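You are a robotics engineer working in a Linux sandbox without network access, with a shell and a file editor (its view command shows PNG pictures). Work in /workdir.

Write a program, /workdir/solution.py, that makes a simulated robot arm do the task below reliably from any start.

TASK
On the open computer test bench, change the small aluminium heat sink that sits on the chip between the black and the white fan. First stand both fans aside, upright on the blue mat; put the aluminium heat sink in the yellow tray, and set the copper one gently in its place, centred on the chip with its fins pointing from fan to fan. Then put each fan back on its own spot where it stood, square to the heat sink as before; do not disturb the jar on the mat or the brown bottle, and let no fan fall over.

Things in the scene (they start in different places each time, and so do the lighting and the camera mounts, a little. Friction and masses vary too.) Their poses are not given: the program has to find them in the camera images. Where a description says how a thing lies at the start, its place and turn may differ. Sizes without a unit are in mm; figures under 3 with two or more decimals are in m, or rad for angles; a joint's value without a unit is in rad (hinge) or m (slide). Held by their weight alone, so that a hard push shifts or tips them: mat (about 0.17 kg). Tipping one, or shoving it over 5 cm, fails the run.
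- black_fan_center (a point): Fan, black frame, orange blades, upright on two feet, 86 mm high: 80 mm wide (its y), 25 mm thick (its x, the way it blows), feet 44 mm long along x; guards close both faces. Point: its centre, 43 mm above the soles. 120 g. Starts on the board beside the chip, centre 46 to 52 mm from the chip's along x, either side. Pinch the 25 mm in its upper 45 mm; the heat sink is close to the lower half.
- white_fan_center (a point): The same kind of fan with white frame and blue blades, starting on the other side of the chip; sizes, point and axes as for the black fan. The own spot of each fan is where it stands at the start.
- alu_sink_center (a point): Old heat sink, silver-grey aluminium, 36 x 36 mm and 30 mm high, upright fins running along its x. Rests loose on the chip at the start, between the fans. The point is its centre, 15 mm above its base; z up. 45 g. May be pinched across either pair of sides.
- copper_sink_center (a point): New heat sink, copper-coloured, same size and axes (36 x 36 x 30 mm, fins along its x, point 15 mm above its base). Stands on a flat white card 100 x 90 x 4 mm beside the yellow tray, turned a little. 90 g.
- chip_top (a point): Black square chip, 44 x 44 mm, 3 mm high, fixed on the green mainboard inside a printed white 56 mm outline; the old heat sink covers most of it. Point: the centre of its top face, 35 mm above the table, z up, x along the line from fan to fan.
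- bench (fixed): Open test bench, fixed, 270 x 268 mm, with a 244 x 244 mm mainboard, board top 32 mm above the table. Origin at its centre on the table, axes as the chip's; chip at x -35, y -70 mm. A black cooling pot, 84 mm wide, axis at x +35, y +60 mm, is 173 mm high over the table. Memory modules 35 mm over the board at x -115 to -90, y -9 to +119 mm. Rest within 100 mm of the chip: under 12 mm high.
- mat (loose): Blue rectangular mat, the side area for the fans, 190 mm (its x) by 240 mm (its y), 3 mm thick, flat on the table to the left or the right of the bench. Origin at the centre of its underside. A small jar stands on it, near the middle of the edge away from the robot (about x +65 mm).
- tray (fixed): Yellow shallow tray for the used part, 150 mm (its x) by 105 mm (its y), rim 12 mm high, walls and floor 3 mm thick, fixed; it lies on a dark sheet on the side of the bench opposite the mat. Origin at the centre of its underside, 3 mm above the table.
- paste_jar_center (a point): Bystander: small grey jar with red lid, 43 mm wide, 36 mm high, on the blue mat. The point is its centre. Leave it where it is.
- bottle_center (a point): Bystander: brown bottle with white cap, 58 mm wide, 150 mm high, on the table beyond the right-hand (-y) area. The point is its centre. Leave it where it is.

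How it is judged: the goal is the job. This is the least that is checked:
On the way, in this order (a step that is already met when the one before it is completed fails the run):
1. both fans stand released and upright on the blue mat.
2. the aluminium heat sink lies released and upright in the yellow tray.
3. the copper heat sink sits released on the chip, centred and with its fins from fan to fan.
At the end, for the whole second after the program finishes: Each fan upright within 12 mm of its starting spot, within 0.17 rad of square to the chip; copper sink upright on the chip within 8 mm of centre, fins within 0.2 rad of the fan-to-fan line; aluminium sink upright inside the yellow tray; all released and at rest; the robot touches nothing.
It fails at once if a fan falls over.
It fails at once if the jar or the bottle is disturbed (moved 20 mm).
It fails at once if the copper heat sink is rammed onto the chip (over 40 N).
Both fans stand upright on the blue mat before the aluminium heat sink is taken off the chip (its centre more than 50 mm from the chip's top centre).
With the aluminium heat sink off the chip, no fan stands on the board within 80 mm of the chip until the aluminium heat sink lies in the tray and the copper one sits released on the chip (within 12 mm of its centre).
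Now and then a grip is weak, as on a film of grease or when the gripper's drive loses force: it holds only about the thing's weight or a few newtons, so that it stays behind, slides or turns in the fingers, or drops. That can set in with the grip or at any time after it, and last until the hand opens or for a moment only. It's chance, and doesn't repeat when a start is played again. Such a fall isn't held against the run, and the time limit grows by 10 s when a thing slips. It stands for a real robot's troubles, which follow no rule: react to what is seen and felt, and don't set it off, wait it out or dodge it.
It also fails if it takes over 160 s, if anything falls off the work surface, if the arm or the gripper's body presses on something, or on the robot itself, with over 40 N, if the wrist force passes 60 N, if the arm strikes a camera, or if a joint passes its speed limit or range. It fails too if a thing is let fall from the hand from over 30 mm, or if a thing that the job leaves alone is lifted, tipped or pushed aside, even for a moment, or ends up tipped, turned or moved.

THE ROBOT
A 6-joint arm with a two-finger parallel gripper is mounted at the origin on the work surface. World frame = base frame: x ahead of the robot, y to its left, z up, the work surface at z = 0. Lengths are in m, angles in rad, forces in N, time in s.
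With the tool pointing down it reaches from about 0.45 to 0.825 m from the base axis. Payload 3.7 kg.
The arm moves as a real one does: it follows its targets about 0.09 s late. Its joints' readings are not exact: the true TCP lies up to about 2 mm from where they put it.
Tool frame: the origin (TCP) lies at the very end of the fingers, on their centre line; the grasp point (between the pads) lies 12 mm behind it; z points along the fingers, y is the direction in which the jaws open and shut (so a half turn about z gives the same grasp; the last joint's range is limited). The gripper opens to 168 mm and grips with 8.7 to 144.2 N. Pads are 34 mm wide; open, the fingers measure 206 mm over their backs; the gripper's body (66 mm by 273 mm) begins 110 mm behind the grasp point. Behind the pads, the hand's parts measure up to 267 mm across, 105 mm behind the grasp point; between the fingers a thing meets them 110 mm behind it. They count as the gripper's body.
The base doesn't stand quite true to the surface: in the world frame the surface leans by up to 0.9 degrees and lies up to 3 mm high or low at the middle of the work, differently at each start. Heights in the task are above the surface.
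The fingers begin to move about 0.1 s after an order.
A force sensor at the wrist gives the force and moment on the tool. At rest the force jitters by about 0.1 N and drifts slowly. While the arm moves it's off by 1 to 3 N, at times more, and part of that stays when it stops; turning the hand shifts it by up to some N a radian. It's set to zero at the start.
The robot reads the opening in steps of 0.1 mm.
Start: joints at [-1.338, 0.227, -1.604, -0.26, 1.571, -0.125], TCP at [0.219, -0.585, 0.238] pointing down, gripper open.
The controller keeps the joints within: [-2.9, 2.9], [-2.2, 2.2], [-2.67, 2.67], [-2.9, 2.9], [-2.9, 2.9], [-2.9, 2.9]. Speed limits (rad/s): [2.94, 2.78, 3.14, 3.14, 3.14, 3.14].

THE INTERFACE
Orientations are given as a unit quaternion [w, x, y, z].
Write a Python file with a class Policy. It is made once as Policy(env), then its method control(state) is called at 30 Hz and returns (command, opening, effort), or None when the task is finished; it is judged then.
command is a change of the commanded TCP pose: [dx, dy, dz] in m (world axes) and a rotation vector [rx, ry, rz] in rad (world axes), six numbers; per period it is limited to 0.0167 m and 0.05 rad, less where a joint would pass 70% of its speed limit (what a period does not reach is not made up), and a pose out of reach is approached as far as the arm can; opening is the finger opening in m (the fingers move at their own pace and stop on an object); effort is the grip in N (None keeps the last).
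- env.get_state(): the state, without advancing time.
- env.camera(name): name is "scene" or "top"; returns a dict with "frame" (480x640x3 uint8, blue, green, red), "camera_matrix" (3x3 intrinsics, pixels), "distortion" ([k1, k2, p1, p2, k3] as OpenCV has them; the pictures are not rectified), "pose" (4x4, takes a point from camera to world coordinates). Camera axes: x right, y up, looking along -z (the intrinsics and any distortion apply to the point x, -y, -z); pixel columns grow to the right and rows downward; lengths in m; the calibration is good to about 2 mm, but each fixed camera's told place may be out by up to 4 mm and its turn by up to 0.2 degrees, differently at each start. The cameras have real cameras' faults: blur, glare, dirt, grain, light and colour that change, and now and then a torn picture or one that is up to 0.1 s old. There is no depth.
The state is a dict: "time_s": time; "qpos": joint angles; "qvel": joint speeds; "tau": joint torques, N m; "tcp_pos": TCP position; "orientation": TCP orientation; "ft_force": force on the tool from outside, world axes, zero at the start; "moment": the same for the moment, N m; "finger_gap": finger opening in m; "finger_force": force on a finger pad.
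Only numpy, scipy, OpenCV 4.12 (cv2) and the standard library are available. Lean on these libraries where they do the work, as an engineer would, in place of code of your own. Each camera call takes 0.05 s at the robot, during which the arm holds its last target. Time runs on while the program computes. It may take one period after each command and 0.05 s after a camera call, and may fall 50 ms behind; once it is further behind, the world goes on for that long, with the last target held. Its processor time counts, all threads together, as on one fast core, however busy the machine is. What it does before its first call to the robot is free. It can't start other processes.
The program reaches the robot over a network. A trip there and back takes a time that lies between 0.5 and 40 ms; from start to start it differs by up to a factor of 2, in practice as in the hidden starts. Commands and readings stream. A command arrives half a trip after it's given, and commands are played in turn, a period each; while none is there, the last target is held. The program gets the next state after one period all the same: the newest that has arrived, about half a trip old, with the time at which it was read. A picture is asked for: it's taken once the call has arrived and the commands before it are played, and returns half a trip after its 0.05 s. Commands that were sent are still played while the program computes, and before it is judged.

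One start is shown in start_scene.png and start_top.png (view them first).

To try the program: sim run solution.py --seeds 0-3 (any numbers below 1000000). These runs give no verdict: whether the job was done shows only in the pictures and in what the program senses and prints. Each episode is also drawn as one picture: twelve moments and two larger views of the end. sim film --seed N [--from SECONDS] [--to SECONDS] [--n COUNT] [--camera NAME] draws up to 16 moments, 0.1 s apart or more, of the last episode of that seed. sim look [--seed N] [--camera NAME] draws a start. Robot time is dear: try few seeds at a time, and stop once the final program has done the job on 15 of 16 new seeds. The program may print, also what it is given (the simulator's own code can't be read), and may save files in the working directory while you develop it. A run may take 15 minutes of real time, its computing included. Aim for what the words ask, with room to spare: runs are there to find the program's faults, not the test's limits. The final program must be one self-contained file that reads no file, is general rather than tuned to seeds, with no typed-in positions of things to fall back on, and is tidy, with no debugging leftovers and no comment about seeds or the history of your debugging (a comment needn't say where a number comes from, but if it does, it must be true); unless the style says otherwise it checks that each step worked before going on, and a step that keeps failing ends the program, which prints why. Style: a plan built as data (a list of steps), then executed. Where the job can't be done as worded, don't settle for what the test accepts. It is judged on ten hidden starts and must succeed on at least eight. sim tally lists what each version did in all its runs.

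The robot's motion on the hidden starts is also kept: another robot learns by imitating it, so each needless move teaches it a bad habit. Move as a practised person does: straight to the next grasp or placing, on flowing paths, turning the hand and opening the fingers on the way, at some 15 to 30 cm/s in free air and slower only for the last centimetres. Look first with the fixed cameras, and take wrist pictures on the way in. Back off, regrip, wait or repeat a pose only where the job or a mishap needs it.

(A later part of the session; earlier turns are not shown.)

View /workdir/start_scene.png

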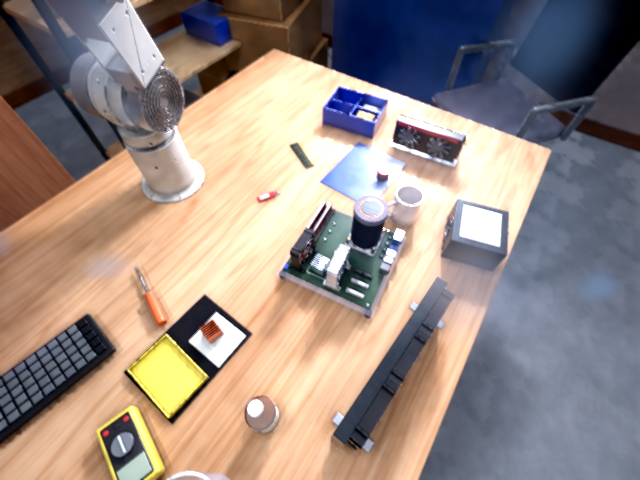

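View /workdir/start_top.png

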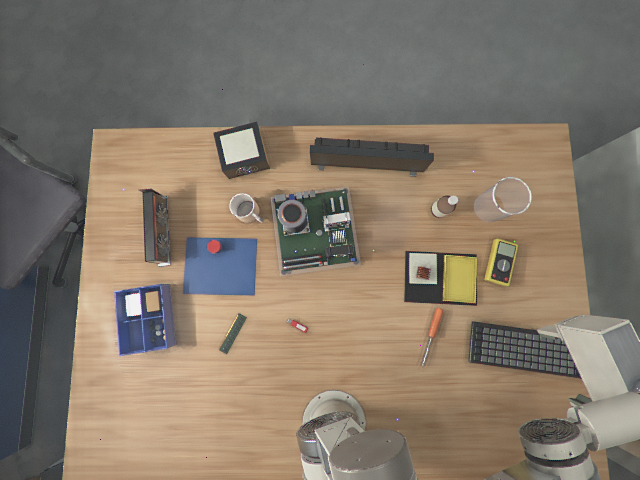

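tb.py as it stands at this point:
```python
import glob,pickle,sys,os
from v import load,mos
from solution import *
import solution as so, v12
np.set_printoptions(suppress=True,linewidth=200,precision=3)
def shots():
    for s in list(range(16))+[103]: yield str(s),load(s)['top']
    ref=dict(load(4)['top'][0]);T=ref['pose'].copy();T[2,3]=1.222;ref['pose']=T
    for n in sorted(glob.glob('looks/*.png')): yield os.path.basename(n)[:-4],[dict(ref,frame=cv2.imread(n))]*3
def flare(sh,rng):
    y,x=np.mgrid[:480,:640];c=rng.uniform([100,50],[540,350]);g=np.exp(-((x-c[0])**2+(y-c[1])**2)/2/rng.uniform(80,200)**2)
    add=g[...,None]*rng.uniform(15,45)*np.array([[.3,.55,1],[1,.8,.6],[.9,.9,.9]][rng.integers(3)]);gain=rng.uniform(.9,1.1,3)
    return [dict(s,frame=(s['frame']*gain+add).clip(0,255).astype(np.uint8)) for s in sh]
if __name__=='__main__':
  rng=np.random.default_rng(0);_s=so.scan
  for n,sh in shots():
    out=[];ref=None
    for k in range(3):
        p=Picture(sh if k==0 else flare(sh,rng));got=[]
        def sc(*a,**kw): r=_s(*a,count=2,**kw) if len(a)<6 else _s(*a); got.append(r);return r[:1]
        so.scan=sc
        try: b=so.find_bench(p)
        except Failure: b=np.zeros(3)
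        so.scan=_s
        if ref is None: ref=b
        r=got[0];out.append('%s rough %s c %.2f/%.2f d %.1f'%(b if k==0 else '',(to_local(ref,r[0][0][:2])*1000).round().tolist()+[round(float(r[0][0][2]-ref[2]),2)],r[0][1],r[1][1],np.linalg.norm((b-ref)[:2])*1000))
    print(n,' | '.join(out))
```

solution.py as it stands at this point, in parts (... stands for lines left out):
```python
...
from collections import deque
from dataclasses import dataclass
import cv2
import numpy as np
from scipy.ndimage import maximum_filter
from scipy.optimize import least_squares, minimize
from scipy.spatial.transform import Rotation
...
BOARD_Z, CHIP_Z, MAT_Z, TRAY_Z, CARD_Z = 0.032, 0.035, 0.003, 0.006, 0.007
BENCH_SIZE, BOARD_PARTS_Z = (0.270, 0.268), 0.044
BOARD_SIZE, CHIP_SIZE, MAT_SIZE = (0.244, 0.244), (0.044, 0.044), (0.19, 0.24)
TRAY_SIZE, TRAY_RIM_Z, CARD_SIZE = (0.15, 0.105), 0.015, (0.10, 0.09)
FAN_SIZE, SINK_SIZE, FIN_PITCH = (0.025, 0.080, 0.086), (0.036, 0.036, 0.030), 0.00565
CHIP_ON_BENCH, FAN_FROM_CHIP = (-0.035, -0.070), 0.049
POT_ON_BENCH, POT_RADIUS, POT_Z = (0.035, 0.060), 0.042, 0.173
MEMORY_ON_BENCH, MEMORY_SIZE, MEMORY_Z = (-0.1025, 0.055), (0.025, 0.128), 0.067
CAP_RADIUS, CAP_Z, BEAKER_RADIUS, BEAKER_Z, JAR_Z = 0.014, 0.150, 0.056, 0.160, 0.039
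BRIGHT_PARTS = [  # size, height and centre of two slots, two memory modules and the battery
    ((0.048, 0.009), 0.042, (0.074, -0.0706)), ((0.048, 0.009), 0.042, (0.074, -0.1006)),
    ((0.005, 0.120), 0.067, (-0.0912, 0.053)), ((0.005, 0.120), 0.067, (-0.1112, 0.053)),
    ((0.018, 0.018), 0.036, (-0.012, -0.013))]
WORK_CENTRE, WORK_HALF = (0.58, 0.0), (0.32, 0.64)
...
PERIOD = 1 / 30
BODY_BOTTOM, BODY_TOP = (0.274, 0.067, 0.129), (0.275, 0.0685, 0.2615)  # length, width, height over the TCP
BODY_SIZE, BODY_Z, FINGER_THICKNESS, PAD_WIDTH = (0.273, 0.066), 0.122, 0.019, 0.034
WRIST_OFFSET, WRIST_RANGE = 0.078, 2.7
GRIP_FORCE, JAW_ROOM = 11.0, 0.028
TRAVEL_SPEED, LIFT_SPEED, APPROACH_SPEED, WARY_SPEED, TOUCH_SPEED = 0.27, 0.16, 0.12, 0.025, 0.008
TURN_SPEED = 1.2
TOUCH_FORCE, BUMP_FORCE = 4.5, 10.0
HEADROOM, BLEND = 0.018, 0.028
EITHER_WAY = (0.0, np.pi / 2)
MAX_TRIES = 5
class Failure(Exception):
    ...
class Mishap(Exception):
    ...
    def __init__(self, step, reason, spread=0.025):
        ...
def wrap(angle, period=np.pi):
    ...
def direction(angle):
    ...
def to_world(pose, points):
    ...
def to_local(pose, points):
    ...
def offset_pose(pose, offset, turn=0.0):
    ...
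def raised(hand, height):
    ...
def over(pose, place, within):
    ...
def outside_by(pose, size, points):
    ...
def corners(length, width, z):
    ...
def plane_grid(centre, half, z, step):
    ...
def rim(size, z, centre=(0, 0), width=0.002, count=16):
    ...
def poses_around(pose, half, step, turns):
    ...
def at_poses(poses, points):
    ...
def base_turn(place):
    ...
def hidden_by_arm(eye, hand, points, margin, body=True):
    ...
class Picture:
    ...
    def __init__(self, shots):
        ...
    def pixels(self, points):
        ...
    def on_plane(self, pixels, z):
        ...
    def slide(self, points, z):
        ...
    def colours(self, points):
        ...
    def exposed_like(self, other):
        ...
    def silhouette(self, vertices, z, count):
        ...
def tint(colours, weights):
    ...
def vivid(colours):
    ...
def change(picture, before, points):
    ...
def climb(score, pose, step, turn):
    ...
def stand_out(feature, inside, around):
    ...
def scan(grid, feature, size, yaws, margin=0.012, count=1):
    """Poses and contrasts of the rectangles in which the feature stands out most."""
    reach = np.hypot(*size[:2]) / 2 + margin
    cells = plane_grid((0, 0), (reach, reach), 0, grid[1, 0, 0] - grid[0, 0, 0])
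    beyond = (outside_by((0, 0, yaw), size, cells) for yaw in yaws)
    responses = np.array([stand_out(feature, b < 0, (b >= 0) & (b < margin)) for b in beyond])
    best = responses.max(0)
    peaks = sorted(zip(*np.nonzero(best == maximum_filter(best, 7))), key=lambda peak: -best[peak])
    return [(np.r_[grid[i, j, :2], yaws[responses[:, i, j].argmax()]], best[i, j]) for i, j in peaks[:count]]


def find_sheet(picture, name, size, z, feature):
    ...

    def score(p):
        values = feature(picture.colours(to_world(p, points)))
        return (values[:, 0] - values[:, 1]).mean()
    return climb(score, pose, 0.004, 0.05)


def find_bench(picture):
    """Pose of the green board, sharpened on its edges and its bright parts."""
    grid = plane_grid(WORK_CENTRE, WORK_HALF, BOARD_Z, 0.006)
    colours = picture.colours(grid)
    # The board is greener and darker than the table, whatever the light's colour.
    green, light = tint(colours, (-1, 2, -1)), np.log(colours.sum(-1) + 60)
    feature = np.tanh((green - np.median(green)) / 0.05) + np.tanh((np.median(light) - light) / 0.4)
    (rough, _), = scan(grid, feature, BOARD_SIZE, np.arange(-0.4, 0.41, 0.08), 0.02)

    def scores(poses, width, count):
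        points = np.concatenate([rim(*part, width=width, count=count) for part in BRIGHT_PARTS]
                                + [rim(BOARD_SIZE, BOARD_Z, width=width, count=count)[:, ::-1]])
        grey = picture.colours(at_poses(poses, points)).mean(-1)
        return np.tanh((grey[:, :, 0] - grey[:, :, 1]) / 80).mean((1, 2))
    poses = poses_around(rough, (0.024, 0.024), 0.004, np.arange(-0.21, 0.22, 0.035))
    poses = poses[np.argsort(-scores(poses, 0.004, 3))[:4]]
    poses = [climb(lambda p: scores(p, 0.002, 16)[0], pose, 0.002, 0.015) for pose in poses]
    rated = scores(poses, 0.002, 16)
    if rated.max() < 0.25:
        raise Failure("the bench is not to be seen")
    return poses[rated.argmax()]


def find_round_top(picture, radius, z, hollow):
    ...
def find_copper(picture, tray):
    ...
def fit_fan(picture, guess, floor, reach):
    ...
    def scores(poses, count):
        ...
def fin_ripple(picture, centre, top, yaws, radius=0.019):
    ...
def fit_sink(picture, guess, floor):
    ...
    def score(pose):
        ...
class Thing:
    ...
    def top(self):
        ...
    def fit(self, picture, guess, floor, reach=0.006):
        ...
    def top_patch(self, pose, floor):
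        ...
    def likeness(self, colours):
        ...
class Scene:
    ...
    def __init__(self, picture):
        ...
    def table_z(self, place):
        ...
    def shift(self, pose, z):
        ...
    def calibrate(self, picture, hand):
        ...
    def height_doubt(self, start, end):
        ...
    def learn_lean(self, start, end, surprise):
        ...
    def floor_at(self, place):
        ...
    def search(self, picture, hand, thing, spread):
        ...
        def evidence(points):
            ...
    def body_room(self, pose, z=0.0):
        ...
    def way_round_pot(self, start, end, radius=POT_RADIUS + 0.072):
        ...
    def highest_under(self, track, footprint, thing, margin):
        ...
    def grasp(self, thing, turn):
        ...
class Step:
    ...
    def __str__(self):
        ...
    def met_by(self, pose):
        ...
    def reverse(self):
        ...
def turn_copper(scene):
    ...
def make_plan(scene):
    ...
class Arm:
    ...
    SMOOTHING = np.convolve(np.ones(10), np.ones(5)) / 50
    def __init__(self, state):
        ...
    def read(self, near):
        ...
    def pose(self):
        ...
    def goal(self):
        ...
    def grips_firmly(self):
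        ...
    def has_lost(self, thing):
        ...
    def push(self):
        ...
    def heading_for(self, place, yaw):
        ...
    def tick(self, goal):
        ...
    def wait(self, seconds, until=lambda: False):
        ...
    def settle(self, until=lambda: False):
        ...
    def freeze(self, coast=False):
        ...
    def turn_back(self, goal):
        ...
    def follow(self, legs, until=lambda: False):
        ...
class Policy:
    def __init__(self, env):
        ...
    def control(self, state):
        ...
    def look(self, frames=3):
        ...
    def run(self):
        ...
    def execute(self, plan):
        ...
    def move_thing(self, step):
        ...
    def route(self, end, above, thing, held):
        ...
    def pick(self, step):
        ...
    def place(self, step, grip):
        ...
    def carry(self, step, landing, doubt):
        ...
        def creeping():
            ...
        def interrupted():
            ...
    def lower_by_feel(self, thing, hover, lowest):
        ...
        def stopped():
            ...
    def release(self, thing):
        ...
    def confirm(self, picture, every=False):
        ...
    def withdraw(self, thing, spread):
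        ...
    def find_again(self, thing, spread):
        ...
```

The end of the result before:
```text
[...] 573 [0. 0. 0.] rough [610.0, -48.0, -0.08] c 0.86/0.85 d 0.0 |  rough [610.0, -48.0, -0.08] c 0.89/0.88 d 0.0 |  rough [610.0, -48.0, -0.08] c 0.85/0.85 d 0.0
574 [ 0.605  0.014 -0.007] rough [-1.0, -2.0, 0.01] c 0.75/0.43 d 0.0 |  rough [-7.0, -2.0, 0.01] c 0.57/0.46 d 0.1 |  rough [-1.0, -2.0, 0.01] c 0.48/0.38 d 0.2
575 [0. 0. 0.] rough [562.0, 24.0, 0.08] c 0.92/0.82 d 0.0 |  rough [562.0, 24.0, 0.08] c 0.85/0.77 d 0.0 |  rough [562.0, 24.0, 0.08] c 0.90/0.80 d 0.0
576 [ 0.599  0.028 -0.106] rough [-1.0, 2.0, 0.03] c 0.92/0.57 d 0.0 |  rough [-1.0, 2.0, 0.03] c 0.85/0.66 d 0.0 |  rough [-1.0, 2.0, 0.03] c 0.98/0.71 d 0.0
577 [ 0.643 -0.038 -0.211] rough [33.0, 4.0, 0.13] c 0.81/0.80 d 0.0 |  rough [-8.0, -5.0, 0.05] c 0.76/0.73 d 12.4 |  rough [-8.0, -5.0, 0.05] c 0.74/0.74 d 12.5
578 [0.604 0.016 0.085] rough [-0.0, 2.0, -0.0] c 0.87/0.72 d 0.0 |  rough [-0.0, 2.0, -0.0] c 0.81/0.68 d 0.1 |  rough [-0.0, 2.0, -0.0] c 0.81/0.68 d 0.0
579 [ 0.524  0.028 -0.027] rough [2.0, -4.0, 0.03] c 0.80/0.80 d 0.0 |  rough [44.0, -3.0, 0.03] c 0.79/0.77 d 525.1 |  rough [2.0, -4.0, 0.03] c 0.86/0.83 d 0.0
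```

```bash
cd /workdir && cat > tb2.py <<'E'
from tb import *
import time
def scores(picture,poses, width, count):
    points = np.concatenate([rim(*part, width=width, count=count) for part in BRIGHT_PARTS]+ [rim(BOARD_SIZE, BOARD_Z, width=width, count=count)[:, ::-1]])
    grey = picture.colours(at_poses(poses, points)).mean(-1)
    return np.tanh((grey[:, :, 0] - grey[:, :, 1]) / 80).mean((1, 2))
if __name__=='__main__':
  T={}
  for n,sh in shots():
    p=Picture(sh)
    poses=poses_around(np.array([.59,.02,0]),(.13,.16),.004,np.arange(-.28,.29,.035))
    sc=np.concatenate([scores(p,c,.004,3) for c in np.array_split(poses,30)]);o=np.argsort(-sc)
    R=[climb(lambda q:scores(p,q,.002,16)[0],poses[i],.002,.015) for i in o[:25]];r=scores(p,np.array(R),.002,16);b=R[r.argmax()]
    far=np.array([np.linalg.norm((x-b)*[1,1,.1])>.004 for x in R])
    T[n]=b;print(n,b,'best %.2f other %.2f rank %d'%(r.max(),r[far].max(initial=0),np.argmin(far)))
  pickle.dump(T,open('data/benchtruth.pkl','wb'))
E
time python3 tb2.py
```

```text
0 [ 0.631 -0.039 -0.141] best 0.50 other 0.23 rank 0
1 [ 0.612 -0.068 -0.017] best 0.63 other 0.28 rank 0
2 [ 0.587  0.021 -0.114] best 0.52 other 0.24 rank 0
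3 [0.582 0.084 0.033] best 0.55 other 0.27 rank 0
4 [ 0.536  0.002 -0.122] best 0.58 other 0.26 rank 0
5 [0.533 0.09  0.07 ] best 0.62 other 0.31 rank 0
6 [ 0.647  0.053 -0.027] best 0.60 other 0.30 rank 0
7 [ 0.588 -0.086 -0.108] best 0.55 other 0.25 rank 0
8 [ 0.583  0.005 -0.08 ] best 0.54 other 0.23 rank 0
9 [ 0.632 -0.011  0.089] best 0.69 other 0.34 rank 0
10 [ 0.645  0.032 -0.102] best 0.55 other 0.25 rank 0
11 [ 0.562  0.02  -0.133] best 0.62 other 0.28 rank 0
12 [ 0.658  0.067 -0.09 ] best 0.65 other 0.33 rank 0
13 [ 0.518 -0.043 -0.068] best 0.54 other 0.25 rank 0
14 [0.64  0.014 0.117] best 0.58 other 0.28 rank 0
15 [ 0.54   0.005 -0.129] best 0.59 other 0.29 rank 0
103 [ 0.631 -0.033 -0.034] best 0.56 other 0.28 rank 0
500 [ 0.554  0.011 -0.016] best 0.55 other 0.25 rank 0
501 [0.57  0.038 0.144] best 0.54 other 0.22 rank 0
502 [ 0.618  0.083 -0.021] best 0.51 other 0.24 rank 0
503 [ 0.661 -0.026  0.045] best 0.50 other 0.23 rank 0
504 [0.661 0.039 0.076] best 0.61 other 0.30 rank 0
505 [ 0.579 -0.037  0.178] best 0.52 other 0.29 rank 0
506 [ 0.549 -0.097 -0.024] best 0.67 other 0.30 rank 0
507 [ 0.539 -0.036  0.026] best 0.57 other 0.29 rank 0
508 [ 0.593 -0.025 -0.093] best 0.45 other 0.21 rank 0
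509 [0.521 0.114 0.042] best 0.44 other 0.24 rank 0
510 [0.613 0.115 0.11 ] best 0.68 other 0.33 rank 0
511 [0.614 0.047 0.162] best 0.44 other 0.20 rank 0
512 [ 0.66   0.124 -0.069] best 0.50 other 0.26 rank 0
513 [0.654 0.043 0.009] best 0.60 other 0.26 rank 0
514 [ 0.639 -0.033  0.004] best 0.52 other 0.34 rank 0
515 [ 0.628  0.111 -0.053] best 0.50 other 0.25 rank 0
516 [ 0.489 -0.008  0.046] best 0.45 other 0.25 rank 0
517 [ 0.598  0.009 -0.105] best 0.45 other 0.21 rank 0
518 [0.625 0.068 0.076] best 0.47 other 0.27 rank 0
519 [ 0.508 -0.009  0.072] best 0.39 other 0.21 rank 0
520 [ 0.542  0.092 -0.027] best 0.52 other 0.28 rank 0
521 [ 0.62   0.052 -0.107] best 0.64 other 0.33 rank 0
522 [ 0.543  0.071 -0.056] best 0.64 other 0.31 rank 0
523 [0.511 0.095 0.075] best 0.59 other 0.28 rank 0
524 [ 0.558 -0.021  0.152] best 0.67 other 0.32 rank 0
525 [ 0.57   0.003 -0.092] best 0.62 other 0.29 rank 0
526 [ 0.609 -0.034  0.116] best 0.42 other 0.40 rank 0
527 [0.636 0.022 0.035] best 0.53 other 0.26 rank 0
528 [ 0.616 -0.047 -0.071] best 0.59 other 0.29 rank 0
529 [ 0.623 -0.036 -0.004] best 0.53 other 0.24 rank 0
530 [ 0.646 -0.062  0.007] best 0.50 other 0.27 rank 0
531 [0.594 0.061 0.129] best 0.51 other 0.24 rank 0
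532 [ 0.506 -0.013  0.168] best 0.62 other 0.29 rank 0
533 [ 0.617 -0.075 -0.115] best 0.52 other 0.22 rank 0
534 [0.529 0.128 0.191] best 0.59 other 0.35 rank 0
535 [0.587 0.09  0.056] best 0.48 other 0.21 rank 0
536 [ 0.578 -0.029  0.135] best 0.53 other 0.30 rank 0
537 [ 0.582 -0.029  0.076] best 0.49 other 0.22 rank 0
538 [ 0.636  0.113 -0.114] best 0.49 other 0.25 rank 0
539 [0.554 0.019 0.097] best 0.41 other 0.19 rank 0
540 [0.553 0.053 0.171] best 0.60 other 0.28 rank 0
541 [0.631 0.09  0.042] best 0.48 other 0.23 rank 0
542 [ 0.563  0.092 -0.084] best 0.57 other 0.30 rank 0
543 [0.531 0.007 0.027] best 0.63 other 0.29 rank 0
544 [ 0.606 -0.001 -0.013] best 0.55 other 0.25 rank 0
545 [ 0.598 -0.035  0.142] best 0.44 other 0.23 rank 0
546 [0.558 0.038 0.056] best 0.55 other 0.28 rank 0
547 [0.575 0.072 0.108] best 0.52 other 0.24 rank 0
548 [0.553 0.021 0.004] best 0.60 other 0.29 rank 0
549 [0.568 0.034 0.123] best 0.60 other 0.29 rank 0
550 [ 0.492 -0.047  0.086] best 0.57 other 0.28 rank 0
551 [0.649 0.05  0.089] best 0.51 other 0.22 rank 0
552 [ 0.5   -0.016  0.078] best 0.62 other 0.26 rank 0
553 [0.634 0.132 0.098] best 0.48 other 0.24 rank 0
554 [ 0.617 -0.068  0.127] best 0.54 other 0.32 rank 0
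555 [ 0.554 -0.039  0.094] best 0.45 other 0.36 rank 0
556 [ 0.545 -0.005 -0.131] best 0.61 other 0.30 rank 0
557 [ 0.569 -0.028  0.095] best 0.49 other 0.25 rank 0
558 [ 0.531  0.033 -0.106] best 0.46 other 0.23 rank 0
559 [0.537 0.002 0.054] best 0.56 other 0.27 rank 0
560 [ 0.684  0.034 -0.05 ] best 0.50 other 0.23 rank 0
561 [0.562 0.07  0.088] best 0.50 other 0.31 rank 0
562 [ 0.515  0.055 -0.08 ] best 0.46 other 0.27 rank 0
563 [ 0.499 -0.061  0.077] best 0.65 other 0.30 rank 0
564 [0.544 0.097 0.013] best 0.53 other 0.25 rank 0
565 [ 0.626 -0.066  0.118] best 0.52 other 0.24 rank 0
566 [ 0.662  0.065 -0.095] best 0.65 other 0.30 rank 0
567 [ 0.645 -0.024  0.084] best 0.53 other 0.26 rank 0
568 [ 0.588 -0.024  0.017] best 0.46 other 0.32 rank 0
569 [ 0.518 -0.066  0.078] best 0.51 other 0.27 rank 0
570 [ 0.61   0.013 -0.098] best 0.40 other 0.23 rank 0
571 [0.614 0.026 0.014] best 0.50 other 0.35 rank 0
572 [0.636 0.032 0.191] best 0.46 other 0.26 rank 0
573 [ 0.571 -0.046 -0.118] best 0.53 other 0.23 rank 0
574 [ 0.605  0.014 -0.007] best 0.43 other 0.36 rank 0
575 [0.521 0.021 0.081] best 0.55 other 0.27 rank 0
576 [ 0.599  0.028 -0.106] best 0.55 other 0.26 rank 0
577 [ 0.631 -0.042 -0.123] best 0.45 other 0.38 rank 0
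578 [0.604 0.016 0.085] best 0.56 other 0.29 rank 0
579 [ 0.524  0.028 -0.027] best 0.61 other 0.31 rank 0

real	2m24.119s
user	2m5.991s
sys	0m18.561s
```

```bash
cd /workdir && python3 - <<'E'
s=open('solution.py').read()
def rep(a,b):
    global s
    assert s.count(a)==1,a
    s=s.replace(a,b)
a=s.index('def scan(');b=s.index('    responses = np.array([stand_out')
s=s[:a]+'''def scan(grid, feature, size, yaws, margin=0.012, count=1, centre=(0, 0)):
    """Poses and contrasts of the rectangles, or patterns of rectangles, in which the feature stands out most."""
    parts = list(zip(np.atleast_2d(size), np.atleast_2d(centre)))
    reach = max(np.hypot(*c) + np.hypot(*s[:2]) / 2 for s, c in parts) + margin
    cells = plane_grid((0, 0), (reach, reach), 0, grid[1, 0, 0] - grid[0, 0, 0])
    beyond = (np.min([outside_by(offset_pose((0, 0, yaw), c), s, cells) for s, c in parts], 0) for yaw in yaws)
'''+s[b:]
a=s.index('def find_bench(');b=s.index('    def scores(poses, width, count):')
s=s[:a]+'''def find_bench(picture):
    """Pose of the board, from the pattern of its bright parts and from its edges."""
    sizes, heights, centres = zip(*BRIGHT_PARTS)
    grid = plane_grid(WORK_CENTRE, (WORK_HALF[0],) * 2, np.mean(heights), 0.004)
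    light = np.log(picture.colours(grid).sum(-1) + 60)
    guesses = scan(grid, light, sizes, np.arange(-0.35, 0.36, 0.035), 0.006, 5, centres)

'''+s[b:]
rep('''    poses = poses_around(rough, (0.024, 0.024), 0.004, np.arange(-0.21, 0.22, 0.035))
''','''    poses = np.vstack([poses_around(guess, (0.009, 0.009), 0.003, 0.035 * np.arange(-2, 3)) for guess, _ in guesses])
''')
rep("rated.max() < 0.25","rated.max() < 0.3")
open('solution.py','w').write(s)
E
cat > tb3.py <<'E'
from tb import *
import time
T=pickle.load(open('data/benchtruth.pkl','rb'));rng=np.random.default_rng(0);_s=so.scan;M=[]
for n,sh in shots():
    for k in range(3):
        p=Picture(sh if k==0 else flare(sh,rng));got=[]
        def sc(*a,**kw): r=_s(*a,**kw);got.append(r);return r
        so.scan=sc;t=time.process_time()
        try: b=so.find_bench(p)
        except Failure: b=np.zeros(3)
        t=time.process_time()-t
        d=[np.linalg.norm((g[0]-T[n])*[1,1,.1]) for g in got[0]];rank=np.argmin(d);e=np.linalg.norm((b-T[n])*[1,1,.1])*1000
        M.append([rank,min(d)*1000,got[0][1][1]/got[0][0][1],e,t])
        if rank or e>1: print(n,k,M[-1])
M=np.array(M);print(M.mean(0),M.max(0))
E
python3 tb3.py
```

```text
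[0.    2.619 0.68  0.102 0.183] [0.    6.728 0.808 0.328 0.205]
```

```bash
cd /workdir && sed -i 's/0.006, 5, centres)/0.006, 3, centres)/' solution.py && cat > tb4.py <<'E'
from tb import *
rng=np.random.default_rng(0);L=[]
def vec(S): return dict(mat=S.mat,tray=S.tray,card=S.card,near=S.fans[0].pose,far=S.fans[1].pose,alu=S.alu.pose,cu=S.copper.pose,cap=S.towers[1,:3],beaker=S.towers[2,:3])
for n,sh in shots():
    ref=None
    for k in range(3):
        p=Picture(sh if k==0 else flare(sh,rng))
        try: S=Scene(p);P=make_plan(S)
        except Failure as e: print(n,k,'FAIL',e);continue
        v=vec(S)
        if k==0:
            ref=v
            rat=[round(float(x.fit(p,x.pose,x.floor)[1]),1) for x in S.things]
            loc=[to_local(S.chip,x.pose[:2])*1000 for x in S.things[:3]];dy=[wrap(x.pose[2]-S.chip[2]) for x in S.things[:3]]
            odd=min(rat)<1.2 or not(44<-loc[0][0]<55 and 44<loc[1][0]<55) or abs(loc[0][1])>6 or abs(loc[1][1])>6 or np.abs(loc[2]).max()>6 or np.abs(dy).max()>.15
            if odd: print(n,'odd',rat,np.round(loc,1).tolist(),np.round(dy,2))
            K=2;im=cv2.resize(p.image.clip(0,255).astype(np.uint8),None,fx=K,fy=K,interpolation=cv2.INTER_CUBIC)
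            def poly(P): cv2.polylines(im,[(((p.pixels(P)+.5)*K-.5)*16).astype(np.int32)],True,(255,0,255),1,cv2.LINE_AA,4)
            for po,sz,z in [(S.mat,MAT_SIZE,MAT_Z),(S.tray,TRAY_SIZE,TRAY_RIM_Z),(S.copper.pose,SINK_SIZE,S.copper.top)]: poly(to_world(po,corners(*sz[:2],z)))
            for t in S.towers[1:]: poly(np.c_[t[:2]+t[3]*direction(np.arange(20)*np.pi/10).T,np.full(20,t[2])])
            c=(p.pixels(np.r_[.62,-.03,0])*K).astype(int);L.append(cv2.putText(cv2.resize(im[c[1]-150:c[1]+150,c[0]-380:c[0]+420],(480,180),interpolation=cv2.INTER_AREA),n,(2,14),0,.5,(255,255,255),1))
        elif ref:
            for key in v:
                d=v[key]-ref[key]
                if np.linalg.norm(d[:2])>(.003 if key in('near','far','alu','cu') else .009) or abs(wrap(d[2]))>.12: print(n,k,key,d)
for i in range(3): cv2.imwrite(f'pics/m{i}.png',mos(L[16+i*27:16+i*27+27],3))
E
python3 tb4.py
```

```text
3 odd [1.4, 3.2, 30.9, 12.5] [[-48.7, -6.5], [47.1, -0.3], [0.7, 4.9]] [-0.02 -0.02 -0.02]
6 odd [3.7, 2.0, 9.2, 7.0] [[-50.9, 5.5], [48.2, -8.0], [1.4, -2.7]] [-0.01 -0.    0.03]
7 1 tray [-0.    -0.016  0.019]
10 odd [2.0, 3.9, 32.2, 6.6] [[-46.9, -6.9], [47.5, 1.5], [-0.6, 1.1]] [-0.    0.01 -0.05]
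507 odd [1.8, 3.2, 15.7, 5.4] [[-51.5, 0.5], [43.8, -0.1], [1.7, -3.2]] [ 0.01 -0.02  0.04]
509 2 alu [ 0.     0.005 -0.02 ]
511 1 cu [-0.012 -0.003  0.1  ]
511 2 card [ 0.12  -0.344 -0.2  ]
511 2 cu [ 0.151 -0.32   0.38 ]
513 odd [3.6, 1.9, 19.9, 8.6] [[-48.5, 0.4], [48.8, -6.2], [2.4, -1.7]] [-0.04 -0.01 -0.1 ]
515 odd [3.3, 0.9, 11.2, 7.1] [[-47.4, 1.2], [54.2, 4.3], [-1.0, 1.0]] [ 0.    0.07 -0.04]
516 odd [3.5, 1.8, 32.1, 5.6] [[-47.8, -1.1], [50.7, -7.2], [-1.3, -5.0]] [-0.01  0.01  0.  ]
520 odd [1.6, 3.3, 9.4, 7.5] [[-55.6, -5.0], [44.3, -5.7], [-0.4, -0.7]] [ 0.   -0.   -0.02]
521 odd [1.8, 4.8, 42.0, 2.2] [[-52.6, -6.1], [50.7, -3.4], [-0.4, 0.4]] [-0.09  0.   -0.06]
521 2 cu [-0.027 -0.028  1.   ]
522 odd [1.9, 3.3, 39.7, 12.6] [[-48.9, -7.1], [46.8, -6.0], [0.6, -1.7]] [ 0.01 -0.04  0.07]
525 odd [2.1, 3.6, 17.5, 8.4] [[-55.1, -2.0], [46.8, 0.8], [2.7, 2.1]] [-0.02 -0.04  0.02]
527 2 near [-0.004 -0.    -0.028]
528 odd [1.9, 3.6, 24.5, 8.8] [[-57.0, -0.5], [45.5, 0.3], [-1.6, -4.1]] [-0.13  0.   -0.04]
531 1 tray [0.003 0.006 0.125]
535 2 near [ 0.    -0.009  0.01 ]
541 odd [3.2, 1.7, 22.2, 2.4] [[-49.8, 0.3], [47.1, -8.3], [-3.6, 3.2]] [-0.03  0.    0.01]
543 odd [2.1, 3.8, 6.3, 8.1] [[-50.8, -6.6], [50.1, -6.9], [-2.1, 1.3]] [-0.    0.04 -0.04]
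545 2 cu [ 0.01  -0.001  0.04 ]
546 2 near [-0.007 -0.003  0.008]
552 odd [3.6, 2.4, 28.9, 2.4] [[-50.0, -4.6], [46.4, -6.3], [-0.3, -0.4]] [ 0.   -0.02  0.03]
553 odd [1.0, 2.5, 22.3, 3.3] [[-49.0, -1.8], [46.7, 3.3], [-2.0, 0.5]] [ 0.   -0.   -0.07]
558 odd [1.7, 3.6, 36.3, 0.9] [[-44.0, -3.6], [46.6, -3.2], [-1.5, -1.2]] [-0.01 -0.   -0.02]
560 odd [3.2, 1.9, 38.9, 5.8] [[-48.2, 0.9], [45.6, -6.1], [5.3, -0.1]] [-0.03  0.01  0.02]
564 1 cu [ 0.038 -0.026 -0.84 ]
570 odd [2.1, 3.6, 18.6, 5.1] [[-47.8, -7.0], [52.2, -0.5], [0.3, -3.0]] [-0.   -0.   -0.01]
571 odd [3.6, 1.9, 37.5, 8.8] [[-48.1, -0.0], [51.3, -6.0], [-0.5, -3.1]] [ 0.01 -0.    0.06]
577 odd [3.2, 1.8, 38.4, 14.7] [[-50.3, -3.3], [49.1, -8.1], [2.7, -3.3]] [-0.03 -0.   -0.07]
```

View /workdir/pics/m0.png

View /workdir/pics/m1.png

View /workdir/pics/m2.png

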